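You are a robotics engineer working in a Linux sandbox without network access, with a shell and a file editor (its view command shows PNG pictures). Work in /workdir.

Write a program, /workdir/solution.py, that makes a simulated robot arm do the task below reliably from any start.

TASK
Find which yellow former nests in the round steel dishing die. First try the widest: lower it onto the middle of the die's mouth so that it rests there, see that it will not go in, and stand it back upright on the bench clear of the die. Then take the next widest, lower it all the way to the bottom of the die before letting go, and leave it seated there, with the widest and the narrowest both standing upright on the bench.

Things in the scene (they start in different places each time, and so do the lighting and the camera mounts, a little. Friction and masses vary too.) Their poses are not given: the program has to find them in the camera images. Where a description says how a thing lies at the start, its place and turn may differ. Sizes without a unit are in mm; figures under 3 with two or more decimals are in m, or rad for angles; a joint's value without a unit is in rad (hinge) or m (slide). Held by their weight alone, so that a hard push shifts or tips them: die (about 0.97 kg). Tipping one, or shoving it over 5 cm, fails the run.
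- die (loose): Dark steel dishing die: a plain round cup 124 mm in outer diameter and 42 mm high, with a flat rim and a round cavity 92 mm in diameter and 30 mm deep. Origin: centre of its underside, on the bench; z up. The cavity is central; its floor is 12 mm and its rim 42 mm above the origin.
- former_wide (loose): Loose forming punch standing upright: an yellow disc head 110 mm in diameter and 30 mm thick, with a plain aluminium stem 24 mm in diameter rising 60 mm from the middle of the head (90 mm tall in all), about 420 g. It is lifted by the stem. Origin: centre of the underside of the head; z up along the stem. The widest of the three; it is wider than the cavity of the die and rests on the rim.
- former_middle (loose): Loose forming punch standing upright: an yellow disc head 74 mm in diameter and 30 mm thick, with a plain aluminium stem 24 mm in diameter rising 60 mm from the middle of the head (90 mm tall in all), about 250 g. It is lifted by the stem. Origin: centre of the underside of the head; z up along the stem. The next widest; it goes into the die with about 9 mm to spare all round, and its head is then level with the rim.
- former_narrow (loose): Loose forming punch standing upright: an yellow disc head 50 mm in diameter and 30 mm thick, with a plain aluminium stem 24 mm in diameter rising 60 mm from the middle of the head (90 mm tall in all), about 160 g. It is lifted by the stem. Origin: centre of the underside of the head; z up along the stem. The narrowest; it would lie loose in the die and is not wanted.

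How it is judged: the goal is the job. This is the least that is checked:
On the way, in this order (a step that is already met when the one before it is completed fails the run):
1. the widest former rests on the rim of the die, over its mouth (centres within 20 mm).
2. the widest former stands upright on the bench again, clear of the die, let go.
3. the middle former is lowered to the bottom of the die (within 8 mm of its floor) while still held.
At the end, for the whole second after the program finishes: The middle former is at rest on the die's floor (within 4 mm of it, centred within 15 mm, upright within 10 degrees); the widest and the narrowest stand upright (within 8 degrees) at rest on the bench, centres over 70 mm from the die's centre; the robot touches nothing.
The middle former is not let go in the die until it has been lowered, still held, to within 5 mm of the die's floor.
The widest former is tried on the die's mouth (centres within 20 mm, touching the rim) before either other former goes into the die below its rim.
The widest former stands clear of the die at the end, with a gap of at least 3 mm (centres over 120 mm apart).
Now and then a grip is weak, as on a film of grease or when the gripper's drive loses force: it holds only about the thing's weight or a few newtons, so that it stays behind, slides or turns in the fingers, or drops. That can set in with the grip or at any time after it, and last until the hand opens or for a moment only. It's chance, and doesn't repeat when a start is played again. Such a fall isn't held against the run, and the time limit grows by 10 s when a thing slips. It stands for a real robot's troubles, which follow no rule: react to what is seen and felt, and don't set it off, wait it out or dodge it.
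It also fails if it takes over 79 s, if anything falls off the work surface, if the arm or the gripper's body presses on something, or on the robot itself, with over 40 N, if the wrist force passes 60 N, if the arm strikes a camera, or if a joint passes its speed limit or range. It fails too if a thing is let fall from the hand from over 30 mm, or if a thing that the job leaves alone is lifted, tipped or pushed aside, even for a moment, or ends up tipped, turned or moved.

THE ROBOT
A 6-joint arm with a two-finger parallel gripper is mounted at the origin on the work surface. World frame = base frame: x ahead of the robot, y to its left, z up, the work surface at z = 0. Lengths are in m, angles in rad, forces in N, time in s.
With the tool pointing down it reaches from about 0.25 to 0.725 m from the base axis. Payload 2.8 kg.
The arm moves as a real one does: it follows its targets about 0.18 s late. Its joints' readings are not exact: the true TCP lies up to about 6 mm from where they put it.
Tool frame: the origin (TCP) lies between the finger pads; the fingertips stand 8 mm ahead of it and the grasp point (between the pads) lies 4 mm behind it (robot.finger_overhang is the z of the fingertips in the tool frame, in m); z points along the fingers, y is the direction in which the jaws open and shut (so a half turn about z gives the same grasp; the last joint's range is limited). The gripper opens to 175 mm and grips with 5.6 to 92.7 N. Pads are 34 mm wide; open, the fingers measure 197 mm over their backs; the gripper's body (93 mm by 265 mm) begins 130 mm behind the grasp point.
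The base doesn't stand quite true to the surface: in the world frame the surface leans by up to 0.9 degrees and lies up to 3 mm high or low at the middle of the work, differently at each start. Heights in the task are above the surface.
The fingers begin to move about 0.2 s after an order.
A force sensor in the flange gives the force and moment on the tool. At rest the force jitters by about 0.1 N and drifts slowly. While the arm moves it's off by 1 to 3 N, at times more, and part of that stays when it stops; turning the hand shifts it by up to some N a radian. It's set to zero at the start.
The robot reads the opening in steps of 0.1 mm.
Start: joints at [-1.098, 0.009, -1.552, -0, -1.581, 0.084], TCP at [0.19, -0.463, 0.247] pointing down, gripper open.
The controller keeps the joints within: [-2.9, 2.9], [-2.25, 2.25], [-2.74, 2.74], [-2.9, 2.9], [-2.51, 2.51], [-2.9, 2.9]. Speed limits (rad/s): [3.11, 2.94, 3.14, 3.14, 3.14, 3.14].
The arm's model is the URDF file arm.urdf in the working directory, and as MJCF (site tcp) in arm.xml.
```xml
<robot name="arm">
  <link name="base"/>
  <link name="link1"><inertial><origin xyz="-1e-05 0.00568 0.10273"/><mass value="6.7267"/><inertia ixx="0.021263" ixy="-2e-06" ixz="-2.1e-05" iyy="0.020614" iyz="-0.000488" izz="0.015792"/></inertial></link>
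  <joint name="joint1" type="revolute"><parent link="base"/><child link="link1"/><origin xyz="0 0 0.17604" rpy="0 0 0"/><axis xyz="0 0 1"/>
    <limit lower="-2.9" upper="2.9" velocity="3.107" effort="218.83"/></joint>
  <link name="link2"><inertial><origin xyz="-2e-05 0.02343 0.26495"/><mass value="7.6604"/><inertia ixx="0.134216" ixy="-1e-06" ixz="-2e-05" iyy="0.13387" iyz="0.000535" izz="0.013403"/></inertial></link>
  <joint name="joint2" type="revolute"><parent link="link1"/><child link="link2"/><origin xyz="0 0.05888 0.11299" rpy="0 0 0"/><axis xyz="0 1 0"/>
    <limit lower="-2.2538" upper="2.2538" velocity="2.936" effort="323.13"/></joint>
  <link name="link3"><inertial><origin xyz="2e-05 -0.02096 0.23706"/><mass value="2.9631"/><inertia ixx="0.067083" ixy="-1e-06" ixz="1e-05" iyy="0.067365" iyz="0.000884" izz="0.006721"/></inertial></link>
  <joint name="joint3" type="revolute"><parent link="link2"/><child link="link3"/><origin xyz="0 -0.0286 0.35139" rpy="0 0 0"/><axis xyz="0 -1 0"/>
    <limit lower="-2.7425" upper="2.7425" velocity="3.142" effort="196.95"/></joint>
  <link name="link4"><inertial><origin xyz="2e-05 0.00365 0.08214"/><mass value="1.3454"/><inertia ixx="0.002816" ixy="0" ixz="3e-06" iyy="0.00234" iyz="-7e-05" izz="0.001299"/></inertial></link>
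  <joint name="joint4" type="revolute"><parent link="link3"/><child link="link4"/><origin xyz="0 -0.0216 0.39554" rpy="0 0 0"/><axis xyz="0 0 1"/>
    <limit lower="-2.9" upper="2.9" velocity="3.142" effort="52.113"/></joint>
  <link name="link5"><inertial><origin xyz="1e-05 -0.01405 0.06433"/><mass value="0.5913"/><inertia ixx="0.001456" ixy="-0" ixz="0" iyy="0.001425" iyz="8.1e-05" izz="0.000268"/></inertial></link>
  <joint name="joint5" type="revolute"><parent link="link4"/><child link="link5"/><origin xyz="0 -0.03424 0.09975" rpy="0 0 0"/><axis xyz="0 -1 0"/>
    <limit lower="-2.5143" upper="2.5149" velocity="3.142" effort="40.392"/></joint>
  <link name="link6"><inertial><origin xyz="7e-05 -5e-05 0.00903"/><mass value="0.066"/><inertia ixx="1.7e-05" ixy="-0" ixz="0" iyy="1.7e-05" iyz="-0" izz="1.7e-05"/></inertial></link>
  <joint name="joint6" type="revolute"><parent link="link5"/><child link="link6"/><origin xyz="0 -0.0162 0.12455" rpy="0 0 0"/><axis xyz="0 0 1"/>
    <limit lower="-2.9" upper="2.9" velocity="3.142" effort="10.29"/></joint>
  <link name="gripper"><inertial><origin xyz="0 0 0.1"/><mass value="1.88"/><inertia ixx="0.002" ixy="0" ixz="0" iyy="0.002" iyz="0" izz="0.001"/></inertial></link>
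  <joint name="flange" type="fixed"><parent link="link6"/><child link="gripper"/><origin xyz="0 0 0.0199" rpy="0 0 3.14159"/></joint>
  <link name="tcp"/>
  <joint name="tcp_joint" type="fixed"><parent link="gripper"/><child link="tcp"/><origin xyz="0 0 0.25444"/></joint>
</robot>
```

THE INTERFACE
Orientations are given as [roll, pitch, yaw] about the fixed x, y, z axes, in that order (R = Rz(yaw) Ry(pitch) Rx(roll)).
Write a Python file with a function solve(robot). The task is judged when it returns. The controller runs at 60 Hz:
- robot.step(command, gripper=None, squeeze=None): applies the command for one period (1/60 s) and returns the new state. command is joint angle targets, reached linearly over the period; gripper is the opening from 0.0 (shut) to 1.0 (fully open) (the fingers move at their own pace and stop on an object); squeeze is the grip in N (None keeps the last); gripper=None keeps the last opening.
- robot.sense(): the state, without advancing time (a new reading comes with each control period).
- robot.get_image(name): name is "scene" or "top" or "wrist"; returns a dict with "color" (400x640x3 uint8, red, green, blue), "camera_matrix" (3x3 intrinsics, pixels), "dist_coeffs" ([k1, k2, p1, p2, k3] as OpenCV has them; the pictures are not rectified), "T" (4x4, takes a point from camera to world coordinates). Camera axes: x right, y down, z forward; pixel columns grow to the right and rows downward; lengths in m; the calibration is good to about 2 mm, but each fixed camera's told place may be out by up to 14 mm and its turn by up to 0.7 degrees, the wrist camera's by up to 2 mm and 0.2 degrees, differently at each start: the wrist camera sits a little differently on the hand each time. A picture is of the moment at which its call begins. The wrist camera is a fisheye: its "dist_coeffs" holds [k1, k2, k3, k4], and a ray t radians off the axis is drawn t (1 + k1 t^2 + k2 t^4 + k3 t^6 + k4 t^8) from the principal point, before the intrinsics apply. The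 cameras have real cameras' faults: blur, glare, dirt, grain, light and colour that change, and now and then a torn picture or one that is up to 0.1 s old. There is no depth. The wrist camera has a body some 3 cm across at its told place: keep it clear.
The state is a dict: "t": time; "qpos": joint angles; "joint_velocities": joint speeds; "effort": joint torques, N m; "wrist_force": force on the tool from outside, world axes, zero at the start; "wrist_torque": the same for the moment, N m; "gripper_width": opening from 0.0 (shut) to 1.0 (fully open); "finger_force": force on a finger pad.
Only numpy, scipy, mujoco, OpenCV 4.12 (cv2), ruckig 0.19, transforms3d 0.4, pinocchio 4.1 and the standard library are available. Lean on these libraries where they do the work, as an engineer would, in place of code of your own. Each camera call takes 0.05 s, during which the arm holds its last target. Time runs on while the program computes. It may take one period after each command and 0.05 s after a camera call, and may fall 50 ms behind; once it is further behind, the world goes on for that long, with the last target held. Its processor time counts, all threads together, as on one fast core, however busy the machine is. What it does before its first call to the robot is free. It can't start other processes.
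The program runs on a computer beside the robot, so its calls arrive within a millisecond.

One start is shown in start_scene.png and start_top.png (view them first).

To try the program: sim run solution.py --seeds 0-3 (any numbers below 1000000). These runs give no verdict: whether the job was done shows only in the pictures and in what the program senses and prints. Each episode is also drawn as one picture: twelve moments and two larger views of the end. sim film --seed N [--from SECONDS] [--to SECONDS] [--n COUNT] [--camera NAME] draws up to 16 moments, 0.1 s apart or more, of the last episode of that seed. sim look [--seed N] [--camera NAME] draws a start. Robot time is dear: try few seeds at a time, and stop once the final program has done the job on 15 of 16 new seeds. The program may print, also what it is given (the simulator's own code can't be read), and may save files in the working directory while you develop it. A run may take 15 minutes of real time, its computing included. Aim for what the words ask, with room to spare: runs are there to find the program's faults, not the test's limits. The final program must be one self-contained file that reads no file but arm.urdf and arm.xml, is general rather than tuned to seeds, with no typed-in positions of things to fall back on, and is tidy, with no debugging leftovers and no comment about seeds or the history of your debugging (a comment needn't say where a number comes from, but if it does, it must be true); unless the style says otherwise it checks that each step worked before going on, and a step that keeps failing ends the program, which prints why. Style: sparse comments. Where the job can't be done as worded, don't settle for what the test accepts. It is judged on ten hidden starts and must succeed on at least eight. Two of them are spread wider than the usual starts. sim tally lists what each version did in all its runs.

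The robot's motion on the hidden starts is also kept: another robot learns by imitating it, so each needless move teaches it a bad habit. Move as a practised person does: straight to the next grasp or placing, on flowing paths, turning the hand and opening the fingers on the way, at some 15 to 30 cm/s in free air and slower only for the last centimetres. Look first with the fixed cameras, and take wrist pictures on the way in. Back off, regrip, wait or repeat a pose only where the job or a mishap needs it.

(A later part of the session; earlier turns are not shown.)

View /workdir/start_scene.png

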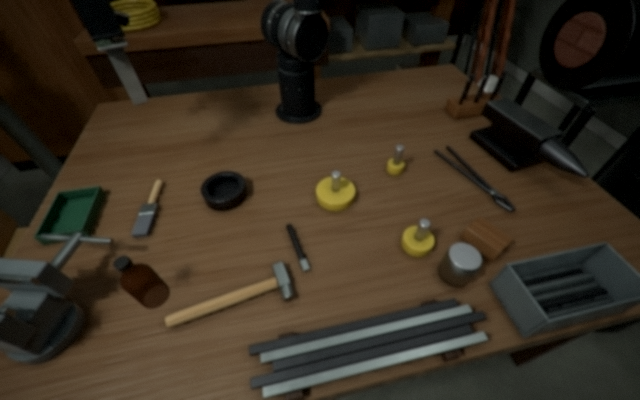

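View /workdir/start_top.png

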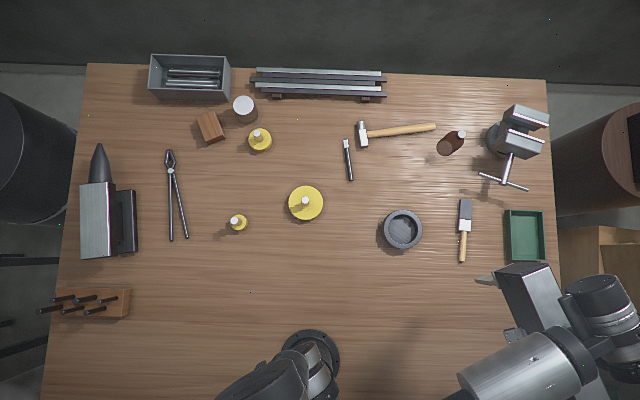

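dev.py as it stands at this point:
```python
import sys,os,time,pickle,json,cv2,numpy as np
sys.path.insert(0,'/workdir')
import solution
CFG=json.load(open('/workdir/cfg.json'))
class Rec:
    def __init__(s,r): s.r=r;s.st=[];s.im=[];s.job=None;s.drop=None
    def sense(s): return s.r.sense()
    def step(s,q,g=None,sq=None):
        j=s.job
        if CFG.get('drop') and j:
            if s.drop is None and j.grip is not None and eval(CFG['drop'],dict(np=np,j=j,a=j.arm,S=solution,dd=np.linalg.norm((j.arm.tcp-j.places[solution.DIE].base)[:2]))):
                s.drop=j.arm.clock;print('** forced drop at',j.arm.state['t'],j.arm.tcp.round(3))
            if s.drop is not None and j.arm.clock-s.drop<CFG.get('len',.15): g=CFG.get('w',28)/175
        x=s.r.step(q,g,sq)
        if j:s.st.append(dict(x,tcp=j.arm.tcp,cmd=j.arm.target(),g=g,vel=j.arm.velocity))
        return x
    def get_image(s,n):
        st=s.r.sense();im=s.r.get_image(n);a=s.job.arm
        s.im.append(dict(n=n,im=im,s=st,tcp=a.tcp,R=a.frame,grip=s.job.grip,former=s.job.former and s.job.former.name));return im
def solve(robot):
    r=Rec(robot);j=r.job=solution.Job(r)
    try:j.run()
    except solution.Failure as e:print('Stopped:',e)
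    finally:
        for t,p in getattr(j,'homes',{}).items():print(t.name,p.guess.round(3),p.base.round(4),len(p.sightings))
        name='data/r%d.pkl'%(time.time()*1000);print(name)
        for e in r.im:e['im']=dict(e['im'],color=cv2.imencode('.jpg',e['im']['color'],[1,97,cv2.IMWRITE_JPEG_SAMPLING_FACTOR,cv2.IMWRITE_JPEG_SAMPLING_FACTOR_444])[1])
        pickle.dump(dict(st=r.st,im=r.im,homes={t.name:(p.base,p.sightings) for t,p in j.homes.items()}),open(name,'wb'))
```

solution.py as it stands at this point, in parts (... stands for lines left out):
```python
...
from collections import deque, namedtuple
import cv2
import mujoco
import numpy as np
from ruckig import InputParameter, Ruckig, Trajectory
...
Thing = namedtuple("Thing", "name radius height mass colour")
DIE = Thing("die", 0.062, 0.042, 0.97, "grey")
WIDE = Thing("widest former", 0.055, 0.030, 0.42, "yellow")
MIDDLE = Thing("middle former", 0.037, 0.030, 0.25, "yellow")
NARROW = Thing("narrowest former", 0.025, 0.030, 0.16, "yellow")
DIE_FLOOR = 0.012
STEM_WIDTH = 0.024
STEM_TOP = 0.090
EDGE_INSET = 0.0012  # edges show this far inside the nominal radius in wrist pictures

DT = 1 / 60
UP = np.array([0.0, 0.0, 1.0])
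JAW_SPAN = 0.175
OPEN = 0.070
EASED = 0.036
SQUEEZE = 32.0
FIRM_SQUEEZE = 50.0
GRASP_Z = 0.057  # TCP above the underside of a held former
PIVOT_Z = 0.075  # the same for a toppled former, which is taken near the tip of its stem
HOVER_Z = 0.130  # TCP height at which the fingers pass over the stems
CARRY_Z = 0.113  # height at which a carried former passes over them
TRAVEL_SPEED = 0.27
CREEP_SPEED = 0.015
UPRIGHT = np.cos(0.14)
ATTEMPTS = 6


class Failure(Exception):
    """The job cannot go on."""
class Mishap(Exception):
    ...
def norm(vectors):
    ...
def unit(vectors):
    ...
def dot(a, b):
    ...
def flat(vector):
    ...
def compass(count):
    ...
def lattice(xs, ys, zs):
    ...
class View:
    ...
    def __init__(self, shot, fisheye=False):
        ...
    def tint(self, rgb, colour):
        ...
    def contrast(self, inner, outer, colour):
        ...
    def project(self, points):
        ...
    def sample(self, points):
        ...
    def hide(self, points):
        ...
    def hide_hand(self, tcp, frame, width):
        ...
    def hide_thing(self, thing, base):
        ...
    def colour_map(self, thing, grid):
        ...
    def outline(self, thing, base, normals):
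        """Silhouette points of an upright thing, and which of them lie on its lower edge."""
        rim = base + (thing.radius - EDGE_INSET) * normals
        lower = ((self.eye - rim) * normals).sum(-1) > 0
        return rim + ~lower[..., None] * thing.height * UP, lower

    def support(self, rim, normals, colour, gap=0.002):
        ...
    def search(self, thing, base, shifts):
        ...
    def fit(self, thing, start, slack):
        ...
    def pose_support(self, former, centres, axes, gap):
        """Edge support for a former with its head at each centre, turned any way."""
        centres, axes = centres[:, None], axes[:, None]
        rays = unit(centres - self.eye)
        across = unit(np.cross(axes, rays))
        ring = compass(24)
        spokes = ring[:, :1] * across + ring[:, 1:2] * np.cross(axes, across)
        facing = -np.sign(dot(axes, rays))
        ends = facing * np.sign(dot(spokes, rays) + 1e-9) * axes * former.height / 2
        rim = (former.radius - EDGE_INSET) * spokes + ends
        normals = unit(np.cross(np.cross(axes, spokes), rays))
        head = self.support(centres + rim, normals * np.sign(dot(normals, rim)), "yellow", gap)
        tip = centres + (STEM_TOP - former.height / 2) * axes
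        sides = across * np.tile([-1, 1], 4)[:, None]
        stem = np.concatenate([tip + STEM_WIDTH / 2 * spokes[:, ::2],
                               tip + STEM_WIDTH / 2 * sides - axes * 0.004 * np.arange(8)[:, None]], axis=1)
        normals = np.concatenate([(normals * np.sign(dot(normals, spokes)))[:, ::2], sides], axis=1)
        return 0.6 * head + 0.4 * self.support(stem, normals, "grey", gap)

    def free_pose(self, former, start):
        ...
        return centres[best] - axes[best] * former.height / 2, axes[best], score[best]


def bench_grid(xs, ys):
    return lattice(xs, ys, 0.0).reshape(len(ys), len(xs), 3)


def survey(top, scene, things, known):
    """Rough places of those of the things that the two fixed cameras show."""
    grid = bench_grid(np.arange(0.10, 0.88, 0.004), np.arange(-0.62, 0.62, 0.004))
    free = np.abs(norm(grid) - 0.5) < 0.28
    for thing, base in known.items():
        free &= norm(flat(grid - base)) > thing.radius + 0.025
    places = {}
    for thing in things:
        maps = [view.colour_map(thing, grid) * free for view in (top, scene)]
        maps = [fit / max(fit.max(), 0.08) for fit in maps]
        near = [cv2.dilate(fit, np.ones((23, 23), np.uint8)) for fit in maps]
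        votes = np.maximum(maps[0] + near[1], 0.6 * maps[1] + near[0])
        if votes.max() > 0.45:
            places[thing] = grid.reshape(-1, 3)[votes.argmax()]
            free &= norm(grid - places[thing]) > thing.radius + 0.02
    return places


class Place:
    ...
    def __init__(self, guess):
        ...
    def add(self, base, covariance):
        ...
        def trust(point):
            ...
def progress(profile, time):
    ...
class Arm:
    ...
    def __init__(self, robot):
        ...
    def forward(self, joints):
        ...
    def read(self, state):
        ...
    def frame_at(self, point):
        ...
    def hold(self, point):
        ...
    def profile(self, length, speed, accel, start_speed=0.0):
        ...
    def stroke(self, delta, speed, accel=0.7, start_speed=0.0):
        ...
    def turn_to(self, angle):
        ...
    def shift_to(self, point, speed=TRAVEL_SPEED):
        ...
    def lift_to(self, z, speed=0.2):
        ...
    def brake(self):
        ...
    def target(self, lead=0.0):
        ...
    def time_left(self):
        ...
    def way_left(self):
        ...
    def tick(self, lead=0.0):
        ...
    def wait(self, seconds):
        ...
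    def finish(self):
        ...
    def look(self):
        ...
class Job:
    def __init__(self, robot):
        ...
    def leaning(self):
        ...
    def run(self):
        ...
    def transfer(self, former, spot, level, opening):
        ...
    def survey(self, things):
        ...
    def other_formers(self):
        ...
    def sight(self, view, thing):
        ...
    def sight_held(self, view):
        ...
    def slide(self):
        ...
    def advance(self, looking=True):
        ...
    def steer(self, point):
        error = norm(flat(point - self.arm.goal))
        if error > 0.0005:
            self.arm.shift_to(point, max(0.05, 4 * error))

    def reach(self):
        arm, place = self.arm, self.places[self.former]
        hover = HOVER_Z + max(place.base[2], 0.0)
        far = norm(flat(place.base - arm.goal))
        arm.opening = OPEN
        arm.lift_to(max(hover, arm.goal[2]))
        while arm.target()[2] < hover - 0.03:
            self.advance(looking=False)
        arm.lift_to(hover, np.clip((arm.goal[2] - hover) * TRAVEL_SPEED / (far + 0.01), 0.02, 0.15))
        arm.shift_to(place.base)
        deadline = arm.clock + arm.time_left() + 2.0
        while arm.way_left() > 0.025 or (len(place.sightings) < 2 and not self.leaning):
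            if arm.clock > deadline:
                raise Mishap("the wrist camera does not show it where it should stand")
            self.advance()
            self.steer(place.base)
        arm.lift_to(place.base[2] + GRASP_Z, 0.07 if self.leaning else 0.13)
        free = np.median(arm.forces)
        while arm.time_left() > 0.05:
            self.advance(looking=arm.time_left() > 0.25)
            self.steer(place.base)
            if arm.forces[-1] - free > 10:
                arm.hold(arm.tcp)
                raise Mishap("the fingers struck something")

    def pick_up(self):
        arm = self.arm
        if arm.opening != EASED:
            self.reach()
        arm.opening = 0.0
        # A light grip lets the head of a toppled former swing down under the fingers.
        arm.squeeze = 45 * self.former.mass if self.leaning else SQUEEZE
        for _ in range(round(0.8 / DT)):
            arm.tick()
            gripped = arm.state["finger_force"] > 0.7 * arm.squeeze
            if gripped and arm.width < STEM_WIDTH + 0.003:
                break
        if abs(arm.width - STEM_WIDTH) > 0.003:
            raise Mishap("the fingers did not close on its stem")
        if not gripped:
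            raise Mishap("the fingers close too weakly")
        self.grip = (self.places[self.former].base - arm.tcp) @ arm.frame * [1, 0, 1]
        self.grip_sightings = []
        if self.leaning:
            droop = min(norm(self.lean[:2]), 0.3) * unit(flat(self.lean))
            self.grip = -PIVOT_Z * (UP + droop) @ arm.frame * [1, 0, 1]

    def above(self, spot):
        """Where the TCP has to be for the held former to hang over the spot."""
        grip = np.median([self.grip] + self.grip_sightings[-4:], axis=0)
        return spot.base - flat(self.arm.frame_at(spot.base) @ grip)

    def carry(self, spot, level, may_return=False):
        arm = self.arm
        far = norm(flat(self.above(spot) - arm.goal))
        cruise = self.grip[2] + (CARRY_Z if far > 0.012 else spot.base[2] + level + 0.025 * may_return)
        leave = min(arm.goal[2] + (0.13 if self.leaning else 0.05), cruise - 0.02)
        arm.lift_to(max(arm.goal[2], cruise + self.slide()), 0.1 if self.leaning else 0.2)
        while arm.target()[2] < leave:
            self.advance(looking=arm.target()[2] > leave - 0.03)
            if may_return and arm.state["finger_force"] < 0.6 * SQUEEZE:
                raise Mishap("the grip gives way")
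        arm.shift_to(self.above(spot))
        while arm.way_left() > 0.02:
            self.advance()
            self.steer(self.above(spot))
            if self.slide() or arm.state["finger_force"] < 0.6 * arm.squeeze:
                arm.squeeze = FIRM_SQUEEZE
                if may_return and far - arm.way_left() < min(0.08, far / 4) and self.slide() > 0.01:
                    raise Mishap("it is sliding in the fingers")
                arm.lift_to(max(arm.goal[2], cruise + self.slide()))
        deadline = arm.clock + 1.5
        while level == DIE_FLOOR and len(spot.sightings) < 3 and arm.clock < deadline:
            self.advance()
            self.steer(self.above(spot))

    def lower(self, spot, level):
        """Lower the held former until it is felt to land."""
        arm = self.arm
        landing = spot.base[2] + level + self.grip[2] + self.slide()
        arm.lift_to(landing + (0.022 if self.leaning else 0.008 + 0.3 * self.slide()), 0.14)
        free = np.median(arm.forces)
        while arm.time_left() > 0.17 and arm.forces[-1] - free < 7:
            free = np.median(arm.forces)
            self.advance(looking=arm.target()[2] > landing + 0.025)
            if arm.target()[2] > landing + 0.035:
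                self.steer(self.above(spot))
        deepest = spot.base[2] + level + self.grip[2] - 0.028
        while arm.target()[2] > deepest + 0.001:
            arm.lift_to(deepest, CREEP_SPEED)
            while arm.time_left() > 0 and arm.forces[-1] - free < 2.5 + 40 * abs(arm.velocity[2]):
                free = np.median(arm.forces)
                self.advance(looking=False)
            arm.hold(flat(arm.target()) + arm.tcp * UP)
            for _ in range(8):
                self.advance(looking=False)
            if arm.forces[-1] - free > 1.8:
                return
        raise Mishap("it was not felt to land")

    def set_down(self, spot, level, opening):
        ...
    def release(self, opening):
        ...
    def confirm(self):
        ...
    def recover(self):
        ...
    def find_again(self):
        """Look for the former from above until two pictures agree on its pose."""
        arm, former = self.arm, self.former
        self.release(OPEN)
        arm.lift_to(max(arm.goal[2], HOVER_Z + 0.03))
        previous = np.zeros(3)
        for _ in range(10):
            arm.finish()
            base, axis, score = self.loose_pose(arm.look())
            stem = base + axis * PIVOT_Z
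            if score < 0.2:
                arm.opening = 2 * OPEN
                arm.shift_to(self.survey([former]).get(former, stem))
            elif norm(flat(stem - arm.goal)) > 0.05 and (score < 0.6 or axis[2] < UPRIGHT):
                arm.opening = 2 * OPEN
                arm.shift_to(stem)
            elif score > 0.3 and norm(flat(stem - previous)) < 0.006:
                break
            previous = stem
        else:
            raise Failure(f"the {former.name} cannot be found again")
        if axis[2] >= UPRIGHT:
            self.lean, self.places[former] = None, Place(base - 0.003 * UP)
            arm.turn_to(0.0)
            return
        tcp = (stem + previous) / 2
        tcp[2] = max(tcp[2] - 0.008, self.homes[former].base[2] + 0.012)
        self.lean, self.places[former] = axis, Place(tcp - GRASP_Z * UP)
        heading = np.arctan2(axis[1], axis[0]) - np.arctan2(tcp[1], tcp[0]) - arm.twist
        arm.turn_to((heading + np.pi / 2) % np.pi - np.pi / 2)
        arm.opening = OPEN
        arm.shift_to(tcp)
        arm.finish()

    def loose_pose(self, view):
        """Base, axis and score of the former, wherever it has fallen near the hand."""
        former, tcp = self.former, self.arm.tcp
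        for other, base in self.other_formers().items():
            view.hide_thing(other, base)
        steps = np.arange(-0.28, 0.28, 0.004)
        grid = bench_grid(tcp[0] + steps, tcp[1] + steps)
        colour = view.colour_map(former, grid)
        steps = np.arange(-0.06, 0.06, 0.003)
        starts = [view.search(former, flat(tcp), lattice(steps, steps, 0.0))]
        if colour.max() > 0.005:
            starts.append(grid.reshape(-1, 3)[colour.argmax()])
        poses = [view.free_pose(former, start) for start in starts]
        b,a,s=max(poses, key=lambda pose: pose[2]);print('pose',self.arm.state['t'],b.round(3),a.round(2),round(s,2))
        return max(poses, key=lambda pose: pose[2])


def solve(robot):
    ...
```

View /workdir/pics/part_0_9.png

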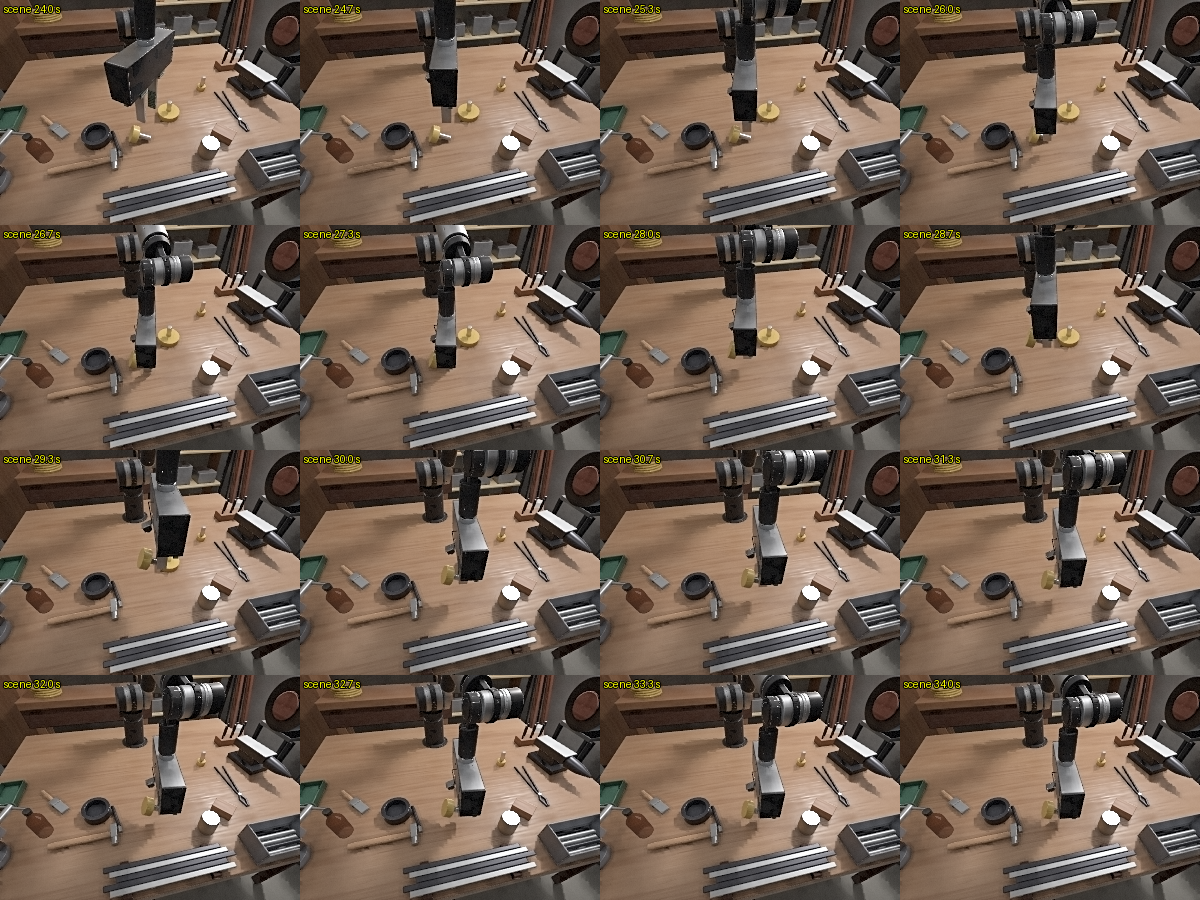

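```bash
cd /workdir; python - <<'E'
s=open('solution.py').read()
def R(a,b):
    global s
    assert a in s,a
    s=s.replace(a,b)
R("EDGE_INSET = 0.0012  # edges show this far inside the nominal radius in wrist pictures","EDGE_INSET = {\"yellow\": 0.0008, \"grey\": 0.0016}  # edges show this far inside the nominal radius")
R("(thing.radius - EDGE_INSET)","(thing.radius - EDGE_INSET[thing.colour])");R("(former.radius - EDGE_INSET)","(former.radius - EDGE_INSET[former.colour])")
R("SQUEEZE = 32.0","SQUEEZE = 24.0");R("FIRM_SQUEEZE = 50.0","FIRM_SQUEEZE = 40.0");R("CREEP_SPEED = 0.015","CREEP_SPEED = 0.017")
R("45 * self.former.mass","22.5 * self.former.mass");R("PIVOT_Z = 0.075","PIVOT_Z = 0.085")
R('''        arm.lift_to(place.base[2] + GRASP_Z, 0.07 if self.leaning else 0.13)
        free = np.median(arm.forces)
        while arm.time_left() > 0.05:
            self.advance(looking=arm.time_left() > 0.25)
            self.steer(place.base)
            if arm.forces[-1] - free > 10:
                arm.hold(arm.tcp)
                raise Mishap("the fingers struck something")
''','''        depth = place.base[2] + GRASP_Z
        if self.leaning:
            arm.lift_to(depth + 0.03)
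            arm.wait(arm.time_left() - 0.2)
        arm.lift_to(depth, 0.03 if self.leaning else 0.13)
        free = np.median(arm.forces)
        while arm.time_left() > 0.05:
            self.advance(looking=arm.time_left() > 0.25)
            self.steer(place.base)
            if arm.forces[-1] - free > 8:
                arm.hold(arm.tcp + 0.002 * UP)
                if arm.tcp[2] > depth + 0.012:
                    raise Mishap("the fingers struck something")
                break
''')
R('''        for _ in range(round(0.8 / DT)):
            arm.tick()
''','''        free = np.median(arm.forces)
        for _ in range(round(0.8 / DT)):
            arm.tick()
            if arm.forces[-1] - free > 10:
                arm.hold(arm.tcp + 0.002 * UP)
''')
R('''        landing = spot.base[2] + level + self.grip[2] + self.slide()
        arm.lift_to(landing + (0.022 if self.leaning else 0.008 + 0.3 * self.slide()), 0.14)
        free = np.median(arm.forces)
        while arm.time_left() > 0.17 and''','''        landing = spot.base[2] + level + max(self.hang()[2], self.grip[2] + 1.3 * self.slide())
        arm.lift_to(landing + (0.018 if self.leaning else 0.01), 0.14)
        free = np.median(arm.forces)
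        while arm.time_left() > 0.12 and''')
R("self.grip[2] - 0.028","self.grip[2] - (0.07 if self.leaning else 0.028)")
R('''    def above(self, spot):
        """Where the TCP has to be for the held former to hang over the spot."""
        grip = np.median([self.grip] + self.grip_sightings[-4:], axis=0)
        return spot.base - flat(self.arm.frame_at(spot.base) @ grip)
''','''    def hang(self):
        """Base of the held former in the tool frame, as it is seen now."""
        return np.median([self.grip] + self.grip_sightings[-4:], axis=0)

    def above(self, spot):
        return spot.base - flat(self.arm.frame_at(spot.base) @ self.hang())
''')
R('''        tcp = (stem + previous) / 2
        tcp[2] = max(tcp[2] - 0.008, self.homes[former].base[2] + 0.012)
''','''        tcp = (stem + previous) / 2 - 0.02 * max(axis[2], 0.0) * axis
        die = self.places[DIE].base
        ground = die[2] + DIE.height * (norm(flat(tcp - die)) < DIE.radius + 0.03)
        tcp[2] = max(tcp[2] - 0.003, ground + self.robot.finger_overhang + 0.003)
''')
R("self.grip = -PIVOT_Z * (UP + droop)","self.grip = -(PIVOT_Z - 0.01) * (UP + droop)")
R("PIVOT_Z = 0.085  # the same for a toppled former, which is taken near the tip of its stem","PIVOT_Z = 0.085  # a toppled former is taken this far along its axis, near the tip of the stem")
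R("Place(base - 0.003 * UP)","Place(base)")
open('solution.py','w').write(s)
d=open('dev.py').read()
d=d.replace("    def sense(s)","    finger_overhang=.008\n    def sense(s)")
open('dev.py','w').write(d)
E
echo '{"drop":"(j.former.name[0]==\"m\" and j.arm.tcp[2]>.15 and np.linalg.norm(a.velocity[:2])>.12)"}' > cfg.json; sim run dev.py --seeds 9 | grep -v 'former \[\|confirm'
echo '{"drop":"(j.former.name[0]==\"m\" and dd<.11)"}' > cfg.json; sim run dev.py --seeds 6,7 | grep -v 'former \[\|confirm'
```

```text
seed 9: ran (27.44 s, 2.31 s of it while the program computed)
  peaks (forces smoothed over 0.04 s; joint_speed as a share of its limit): {'wrist_N': 16.78, 'joint_speed': 0.23}
  printed:
    contact 8.2 -0.0008 [2, 2, 1, 2, 1, 2, 3]
    The widest former rests on the rim and will not go in.
    contact 13.28 -0.0011 [1, 2, 1, 1, 1, 1, 1, 1]
    The widest former stands on the bench again.
    ** forced drop at 17.3333 [ 0.669 -0.018  0.158]
    17.8 s, middle former: it slipped out of the fingers.
    pose 18.3833 [ 0.591 -0.165  0.038] [-0.47 -0.86  0.21] 0.19
    pose 20.1 [ 0.626 -0.104  0.026] [0.47 0.5  0.72] 0.15
    pose 21.4083 [ 0.635 -0.101  0.045] [ 0.2   0.92 -0.34] 0.26
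    pose 22.95 [ 0.634 -0.097  0.044] [ 0.2   0.94 -0.28] 0.22
    pose 23.4333 [ 0.633 -0.097  0.044] [ 0.19  0.94 -0.28] 0.23
    pose 23.9083 [ 0.633 -0.097  0.044] [ 0.2   0.94 -0.27] 0.23
    pose 24.3917 [ 0.634 -0.097  0.044] [ 0.19  0.94 -0.27] 0.23
    pose 24.8667 [ 0.633 -0.098  0.044] [ 0.19  0.94 -0.28] 0.23
    pose 25.3333 [ 0.633 -0.097  0.044] [ 0.2   0.94 -0.29] 0.23
    pose 25.7917 [0.853 0.174 0.074] [ 0.46  0.59 -0.66] 0.24
    Stopped: the middle former cannot be found again
    die [ 0.604 -0.252  0.   ] [ 5.907e-01 -2.529e-01  2.000e-04] 6
    data/r1799225365566.pkl
seed 9 drawn, picture: /workdir/pics/film_31_9.png
1 run
seed 6: ran (44.89 s, 1.07 s of it while the program computed)
  peaks (forces smoothed over 0.04 s; joint_speed as a share of its limit): {'wrist_N': 16.25, 'joint_speed': 0.43}
  printed:
    contact 7.87 -0.0002 [1, 2, 1, 1, -1, -1, 1]
    The widest former rests on the rim and will not go in.
    contact 12.82 -0.0005 [1, 0, 0, -1, 1, 1, 1, 1]
    The widest former stands on the bench again.
    ** forced drop at 20.0667 [ 0.436 -0.216  0.174]
    20.5 s, middle former: it slipped out of the fingers.
    pose 21.6667 [ 0.415 -0.315  0.037] [-0.09 -0.98  0.17] 0.53
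    pose 23.05 [ 0.416 -0.313  0.039] [-0.1  -0.99  0.12] 0.53
    contact 33.23 0.0073 []
    pose 34.4333 [0.555 0.378 0.001] [ 0.03 -0.02  1.  ] 0.7
    pose 34.8917 [0.555 0.378 0.003] [ 0.03 -0.01  1.  ] 0.69
    contact 42.13 -0.0007 [3, 7, 6, 5, -1, 7, 2, -3, 2, -1]
    The middle former is seated in the die.
    die [ 0.416 -0.336  0.   ] [ 0.4157 -0.3246  0.0031] 13
    data/r1799225401607.pkl
seed 7: ran (42.83 s, 1.06 s of it while the program computed)
  peaks (forces smoothed over 0.04 s; joint_speed as a share of its limit): {'wrist_N': 18.98, 'joint_speed': 0.46}
  printed:
    contact 9.29 -0.001 [1, 1, 2, 2, 2, 2, 1, 1]
    The widest former rests on the rim and will not go in.
    contact 14.82 -0.0003 [1, 1, 1, 1, 2, 2, 2, 1, 1]
    The widest former stands on the bench again.
    ** forced drop at 19.8583 [ 0.555 -0.039  0.172]
    20.3 s, middle former: it slipped out of the fingers.
    pose 21.4917 [ 0.562 -0.142  0.055] [-0.27 -0.96 -0.02] 0.71
    pose 22.8917 [ 0.559 -0.141  0.038] [-0.23 -0.97  0.09] 0.65
    contact 32.31 0.011 []
    pose 33.4917 [0.564 0.193 0.009] [-0.   -0.03  1.  ] 0.78
    pose 33.9583 [0.564 0.193 0.007] [-0.01 -0.02  1.  ] 0.77
    contact 40.11 -0.0031 [0, 0, 1, 2, 2, -1, 0]
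    The middle former is seated in the die.
    die [ 0.568 -0.156  0.   ] [ 0.5594 -0.1475  0.0009] 13
    data/r1799225397710.pkl
seed 6 drawn, picture: /workdir/pics/film_33_6.png
seed 7 drawn, picture: /workdir/pics/film_33_7.png
2 run
```

```bash
cd /workdir; python - <<'E'
s=open('solution.py').read()
def R(a,b):
    global s
    assert a in s,a
    s=s.replace(a,b)
R("previous = np.zeros(3)","previous, surveyed = np.zeros(3), False")
R('''            if score < 0.2:
                arm.opening = 2 * OPEN
''','''            if score < (0.18 if surveyed else 0.3):
                arm.opening, surveyed = 2 * OPEN, True
''')
R("elif score > 0.3 and norm(","elif norm(")
R("colour = view.colour_map(former, grid)","colour = view.colour_map(former, grid) * in_reach(grid)")
R("free = np.abs(norm(grid) - 0.5) < 0.28","free = in_reach(grid)")
R('''def survey(top''','''def in_reach(points):
    return np.abs(norm(points) - 0.5) < 0.28


def survey(top''')
open('solution.py','w').write(s)
E
echo '{"drop":"(j.former.name[0]==\"m\" and j.arm.tcp[2]>.15 and np.linalg.norm(a.velocity[:2])>.12)"}' > cfg.json; sim run dev.py --seeds 9 | grep -v 'former \[\|confirm'
echo '{}' > cfg.json; sim run dev.py --seeds 10-17 | grep -v 'The \|drawn'
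```

```text
seed 9: ran (41.78 s, 1.87 s of it while the program computed)
  peaks (forces smoothed over 0.04 s; joint_speed as a share of its limit): {'wrist_N': 16.71, 'joint_speed': 0.46}
  printed:
    contact 8.16 0.0007 [3, 3, 2, 3, 3, 3, 3]
    The widest former rests on the rim and will not go in.
    contact 13.28 -0.0021 [1, 1, 1, 0, 1, 1, 0, 1]
    The widest former stands on the bench again.
    ** forced drop at 17.325 [ 0.669 -0.018  0.158]
    17.8 s, middle former: it slipped out of the fingers.
    pose 18.375 [ 0.588 -0.164  0.038] [-0.43 -0.87  0.22] 0.2
    pose 20.1 [ 0.62  -0.073  0.035] [ 0.08 -0.94  0.34] 0.17
    pose 21.5 [ 0.625 -0.075  0.036] [ 0.22 -0.94  0.26] 0.27
    pose 21.9583 [ 0.628 -0.1    0.045] [ 0.21  0.9  -0.37] 0.28
    pose 23.5 [ 0.63  -0.096  0.043] [ 0.22  0.94 -0.26] 0.36
    pose 23.9583 [ 0.628 -0.098  0.046] [ 0.2   0.9  -0.38] 0.37
    contact 31.62 0.0168 []
    pose 32.8 [0.676 0.019 0.001] [0.02 0.01 1.  ] 0.69
    pose 33.275 [0.676 0.019 0.004] [0.01 0.02 1.  ] 0.68
    contact 39.06 -0.0015 [0, 2, -1, 2, 1, 0, 1]
    The middle former is seated in the die.
    die [ 0.604 -0.252  0.   ] [ 5.906e-01 -2.536e-01 -4.000e-04] 10
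    data/r1799225450617.pkl
seed 9 drawn, picture: /workdir/pics/film_34_9.png
1 run
seed 10: ran (25.02 s, 0.21 s of it while the program computed)
  peaks (forces smoothed over 0.04 s; joint_speed as a share of its limit): {'wrist_N': 12.42, 'joint_speed': 0.22}
  printed:
    contact 8.71 0.0033 [4, 3, 3, 3, 2, 2, 3]
    confirm [-0.0001 -0.0001 -0.0009]
    contact 14.01 -0.0039 [0, 0, -1, -1, 0, 0, -1, 0]
    confirm [ 0.0005  0.0003 -0.0036]
    contact 22.34 0.0009 [2, 2, 1, -2, 6, 3, 7, 4, 4]
    confirm [ 0.0003 -0.0008 -0.0018]
    die [ 0.556 -0.208  0.   ] [ 0.5546 -0.2045 -0.0013] 9
    widest former [0.628 0.2   0.   ] [0.623  0.1994 0.0027] 4
    middle former [0.364 0.36  0.   ] [0.3553 0.3536 0.0052] 4
    narrowest former [ 0.452 -0.072  0.   ] [ 0.4506 -0.0685  0.    ] 0
    data/r1799225476571.pkl
seed 11: ran (23.88 s, 0.23 s of it while the program computed)
  peaks (forces smoothed over 0.04 s; joint_speed as a share of its limit): {'wrist_N': 20.82, 'joint_speed': 0.25}
  printed:
    contact 8.47 0.0059 [6, 6, 6, 6, 6, 5, 4, 7]
    confirm [ 0.0005 -0.0003  0.0005]
    contact 14.28 -0.0058 [0, 1, 0, 0, 1, 1, 1, -1, 0]
    confirm [ 0.0003  0.     -0.0055]
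    contact 21.18 0.0011 [3, 2, 3, 3, 2, -1, -2]
    confirm [-0.     -0.     -0.0003]
    die [ 0.348 -0.368  0.   ] [ 0.3594 -0.3596 -0.0043] 10
    widest former [0.412 0.128 0.   ] [ 4.219e-01  1.311e-01 -3.000e-04] 4
    middle former [ 0.408 -0.02   0.   ] [ 0.4197 -0.0162 -0.0041] 5
    narrowest former [0.564 0.052 0.   ] [0.5754 0.0604 0.    ] 0
    data/r1799225476467.pkl
seed 12: ran (23.42 s, 0.21 s of it while the program computed)
  peaks (forces smoothed over 0.04 s; joint_speed as a share of its limit): {'wrist_N': 15.92, 'joint_speed': 0.23}
  printed:
    contact 7.9 -0.0018 [1, 1, 2, 3, 1, 2]
    confirm [ 0.0002  0.0016 -0.0028]
    contact 12.58 0.0024 [2, 4, 4, 4, 5, 4, 4]
    confirm [ 0.0001 -0.0002 -0.0018]
    contact 20.77 -0.0039 [1, 3, 4, 14, -6, -3, 0, 0, 1]
    confirm [-0.0002 -0.0004 -0.006 ]
    die [ 0.572 -0.18   0.   ] [ 0.5712 -0.1814  0.0056] 10
    widest former [0.508 0.104 0.   ] [0.5069 0.0959 0.0006] 4
    middle former [0.388 0.336 0.   ] [ 0.3819  0.3281 -0.0034] 4
    narrowest former [0.704 0.164 0.   ] [0.7032 0.1626 0.    ] 0
    data/r1799225477633.pkl
seed 13: ran (25.45 s, 0.62 s of it while the program computed)
  peaks (forces smoothed over 0.04 s; joint_speed as a share of its limit): {'wrist_N': 12.58, 'joint_speed': 0.3}
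  printed:
    4.1 s, widest former: it slipped out of the fingers.
    pose 4.7167 [ 0.418 -0.089  0.001] [ 0.02 -0.    1.  ] 0.77
    pose 5.175 [ 0.419 -0.088  0.003] [ 0.03 -0.02  1.  ] 0.77
    contact 10.56 0.0003 [2, 1, 1, 1, 2, 2]
    confirm [ 0.0002 -0.0001 -0.0014]
    contact 15.19 -0.0018 [1, 1, 1, 1, 1, 1, 0]
    confirm [-0.0003  0.0001 -0.0016]
    contact 22.76 0.0002 [3, 3, 5, 2, 0, 0, 0]
    confirm [-0.0004 -0.0001 -0.0021]
    die [ 0.684 -0.092  0.   ] [ 0.6632 -0.0985 -0.0007] 10
    widest former [ 0.436 -0.084  0.   ] [ 0.4192 -0.0895  0.0019] 4
    middle former [0.6   0.224 0.   ] [0.5794 0.2114 0.0018] 4
    narrowest former [0.408 0.3   0.   ] [0.3872 0.2935 0.    ] 0
    data/r1799225483281.pkl
seed 14: ran (25.62 s, 0.23 s of it while the program computed)
  peaks (forces smoothed over 0.04 s; joint_speed as a share of its limit): {'wrist_N': 10.69, 'joint_speed': 0.22}
  printed:
    contact 8.56 0.0024 [3, 3, 3, 3, 3, 3, 3]
    confirm [ 0.0006  0.0026 -0.0005]
    contact 13.81 -0.0028 [1, 0, 0, 0, 0, 0, 0, 0]
    confirm [ 0.     -0.0004 -0.0032]
    contact 22.94 -0.0001 [1, 2, 6, 5, 2, 2, 4, 2, -2, -1]
    confirm [ 0.0004  0.0002 -0.002 ]
    die [ 0.6  -0.34  0.  ] [ 0.5978 -0.3477  0.0017] 10
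    widest former [0.712 0.052 0.   ] [0.7066 0.0415 0.0013] 4
    middle former [0.424 0.28  0.   ] [ 0.422   0.2674 -0.0024] 4
    narrowest former [0.588 0.112 0.   ] [0.5858 0.1043 0.    ] 0
    data/r1799225503913.pkl
seed 15: ran (24.04 s, 0.23 s of it while the program computed)
  peaks (forces smoothed over 0.04 s; joint_speed as a share of its limit): {'wrist_N': 15.36, 'joint_speed': 0.27}
  printed:
    contact 8.65 0.0002 [2, 2, 2, 3, 2, 1, 2]
    confirm [-0.0004  0.0004 -0.0022]
    contact 13.85 -0.0016 [1, 1, 1, 0, 1, 1, 1, 1]
    confirm [ 0.0003  0.0001 -0.0028]
    contact 21.33 -0.0021 [-1, -1, -1, -2, -2, 0, -1]
    confirm [-0.0002  0.0001 -0.0037]
    die [ 0.628 -0.316  0.   ] [ 0.6243 -0.3133 -0.004 ] 11
    widest former [0.568 0.088 0.   ] [5.635e-01 8.570e-02 2.000e-04] 4
    middle former [ 0.456 -0.068  0.   ] [ 0.4527 -0.0671 -0.0029] 4
    narrowest former [0.36  0.348 0.   ] [0.3563 0.3507 0.    ] 0
    data/r1799225501136.pkl
seed 16: ran (21.69 s, 0.21 s of it while the program computed)
  peaks (forces smoothed over 0.04 s; joint_speed as a share of its limit): {'wrist_N': 19.55, 'joint_speed': 0.25}
  printed:
    contact 7.01 0.0014 [2, 2, 2, 2, 1]
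    confirm [ 0.0005 -0.     -0.0007]
    contact 11.47 -0.0019 [0, 0, 0, 0, 0, 0]
    confirm [-0.0005  0.0005 -0.0014]
    contact 19.02 0.0002 [0, 3, 2, 1, -2, 0, -3, 0]
    confirm [-0.0002  0.0001 -0.0021]
    die [ 0.436 -0.284  0.   ] [ 0.446  -0.2635  0.0046] 11
    widest former [ 0.5   -0.072  0.   ] [ 0.5047 -0.0597  0.0039] 4
    middle former [0.472 0.176 0.   ] [0.4755 0.1865 0.0021] 4
    narrowest former [0.612 0.18  0.   ] [0.622  0.2005 0.    ] 0
    data/r1799225499666.pkl
seed 17: ran (27.4 s, 0.22 s of it while the program computed)
  peaks (forces smoothed over 0.04 s; joint_speed as a share of its limit): {'wrist_N': 17.97, 'joint_speed': 0.28}
  printed:
    contact 10.3 -0.0056 [0, 0, 0, 0, 0, 0, 0, 0, 0, 0]
    confirm [ 0.     -0.0002 -0.0054]
    contact 16.53 0.0026 [3, 3, 3, 2, 3, 3, 3, 1, 2, 3, 2]
    confirm [ 0.0007  0.0006 -0.0005]
    contact 24.68 -0.0073 [-2, -1, 0, 1, -1, 0, 1, -8]
    confirm [-0.0003  0.0003 -0.0075]
    die [ 0.484 -0.404  0.   ] [ 0.501  -0.4122  0.0008] 10
    widest former [0.384 0.328 0.   ] [0.3949 0.3137 0.0034] 4
    middle former [0.408 0.036 0.   ] [ 0.4204  0.0283 -0.0008] 4
    narrowest former [0.524 0.008 0.   ] [ 5.41e-01 -2.00e-04  0.00e+00] 0
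    data/r1799225509583.pkl
8 run
```

```bash
cd /workdir; python - <<'E'
s=open('solution.py').read()
def R(a,b):
    global s
    assert a in s,a
    s=s.replace(a,b)
R("arm.lift_to(landing + (0.018 if self.leaning else 0.01), 0.14)","arm.lift_to(min(arm.goal[2], landing + (0.018 if self.leaning else 0.01)), 0.14)")
R("free < 2.5 + 40","free < 3 + 40");R("free > 1.8","free > 2.8");R("self.slide() > 0.01:","self.slide() > 0.012:")
R('''            self.reach()
        arm.opening = 0.0
''','''            self.reach()
        elif arm.goal[2] > base[2] + GRASP_Z + 0.009:
            arm.lift_to(base[2] + GRASP_Z)
            arm.finish()
        arm.opening = 0.0
''')
R('''    def pick_up(self):
        arm = self.arm
''','''    def pick_up(self):
        arm, place = self.arm, self.places[self.former]
''')
R("> base[2] + GRASP_Z + 0.009","> place.base[2] + GRASP_Z + 0.009");R("arm.lift_to(base[2] + GRASP_Z)","arm.lift_to(place.base[2] + GRASP_Z)")
R("(self.places[self.former].base - arm.tcp) @","(place.base - arm.tcp) @")
R("max(0.05, 4 * error)","max(0.03, error / max(0.25, 0.5 * self.arm.time_left()))")
open('solution.py','w').write(s)
d=open('dev.py').read()
d=d.replace("CFG=json.load(open('/workdir/cfg.json'))","CFG=json.load(open('/workdir/cfg.json'))")
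d=d.replace("g=CFG.get('w',28)/175","\n                if 'sq' in CFG: sq=CFG['sq']\n                else: g=CFG.get('w',28)/175")
open('dev.py','w').write(d)
E
r(){ echo "== $2"; echo "$2" > cfg.json; sim run dev.py --seeds $1 | grep -v 'former \[\|confirm\|die \[\|drawn\| run$\|printed'; }
r 20 '{"drop":"j.former.name[0]==\"w\"","sq":6,"len":0.8}'
r 21 '{"drop":"j.former.name[0]==\"m\" and a.tcp[2]>.07","w":24.3,"len":0.035}'
r 22 '{"drop":"j.former.name[0]==\"m\" and dd<.02 and a.tcp[2]<.165"}'
r 23 '{"drop":"j.former.name[0]==\"w\" and dd<.13"}'
```

```text
== {"drop":"j.former.name[0]==\"w\"","sq":6,"len":0.8}
seed 20: ran (25.49 s, 0.23 s of it while the program computed)
  peaks (forces smoothed over 0.04 s; joint_speed as a share of its limit): {'wrist_N': 13.46, 'joint_speed': 0.24}
    ** forced drop at 4.4833 [0.603 0.119 0.058]
    4.5 s, widest former: the grip gives way.
    contact 4.92 -0.0002 []
    contact 9.93 -0.0012 [1, 2, 2, 2, 1, 1, 1]
    The widest former rests on the rim and will not go in.
    contact 15.25 -0.0013 [1, 1, 1, 1, 2, 2, 2, 2]
    The widest former stands on the bench again.
    contact 22.82 0.0001 [3, 3, 4, 4, 2, 0, 1, 0, 0]
    The middle former is seated in the die.
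    data/r1799225571945.pkl
== {"drop":"j.former.name[0]==\"m\" and a.tcp[2]>.07","w":24.3,"len":0.035}
seed 21: ran (25.34 s, 0.23 s of it while the program computed)
  peaks (forces smoothed over 0.04 s; joint_speed as a share of its limit): {'wrist_N': 12.13, 'joint_speed': 0.23}
    contact 9.04 0.0011 [3, 3, 3, 3, 3, 2, 2, 2]
    The widest former rests on the rim and will not go in.
    contact 14.74 -0.0018 [0, 0, 0, 0, 1, 1, 1, 1, 1]
    The widest former stands on the bench again.
    ** forced drop at 18.8083 [0.695 0.01  0.07 ]
    contact 22.68 0.0015 [8, 4, 4, 4, 3, 2, 2, 4]
    The middle former is seated in the die.
    data/r1799225595383.pkl
== {"drop":"j.former.name[0]==\"m\" and dd<.02 and a.tcp[2]<.165"}
seed 22: ran (35.02 s, 0.72 s of it while the program computed)
  peaks (forces smoothed over 0.04 s; joint_speed as a share of its limit): {'wrist_N': 32.24, 'joint_speed': 0.27}
    contact 8.81 -0.0 [4, 4, 4, 4, 3, 4, 3]
    The widest former rests on the rim and will not go in.
    contact 14.24 -0.0021 [1, 1, 1, 2, 2, 2, 2, 2]
    The widest former stands on the bench again.
    ** forced drop at 20.1583 [ 0.44  -0.28   0.165]
    contact 20.76 0.028 [1, -1, 6, 8, 3, 6, 1]
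    20.8 s, middle former: it landed too high.
    24.0 s, middle former: it slipped out of the fingers.
    pose 25.4083 [0.464 0.07  0.   ] [-0.    0.01  1.  ] 0.83
    pose 25.9 [0.463 0.07  0.   ] [0.   0.01 1.  ] 0.83
    contact 32.27 -0.0069 [-8, -3, -4, -2, -3, -2, -3]
    The middle former is seated in the die.
    data/r1799225633318.pkl
== {"drop":"j.former.name[0]==\"w\" and dd<.13"}
seed 23: ran (29.39 s, 0.66 s of it while the program computed)
  peaks (forces smoothed over 0.04 s; joint_speed as a share of its limit): {'wrist_N': 16.13, 'joint_speed': 0.24}
    ** forced drop at 6.7917 [ 0.528 -0.211  0.172]
    7.2 s, widest former: it slipped out of the fingers.
    pose 8.125 [ 0.512 -0.3    0.041] [0.02 0.04 1.  ] 0.57
    pose 9.4333 [ 0.514 -0.298  0.042] [-0.  0.  1.] 0.53
    contact 13.99 -0.0024 [0, 0, 0, 1]
    The widest former rests on the rim and will not go in.
    contact 19.54 -0.0022 [1, 1, 0, 0, 1, 0, 1, 0, 1]
    The widest former stands on the bench again.
    contact 26.73 -0.0021 [-1, -2, 5, 2, 0, 0]
    The middle former is seated in the die.
    data/r1799225662554.pkl
```

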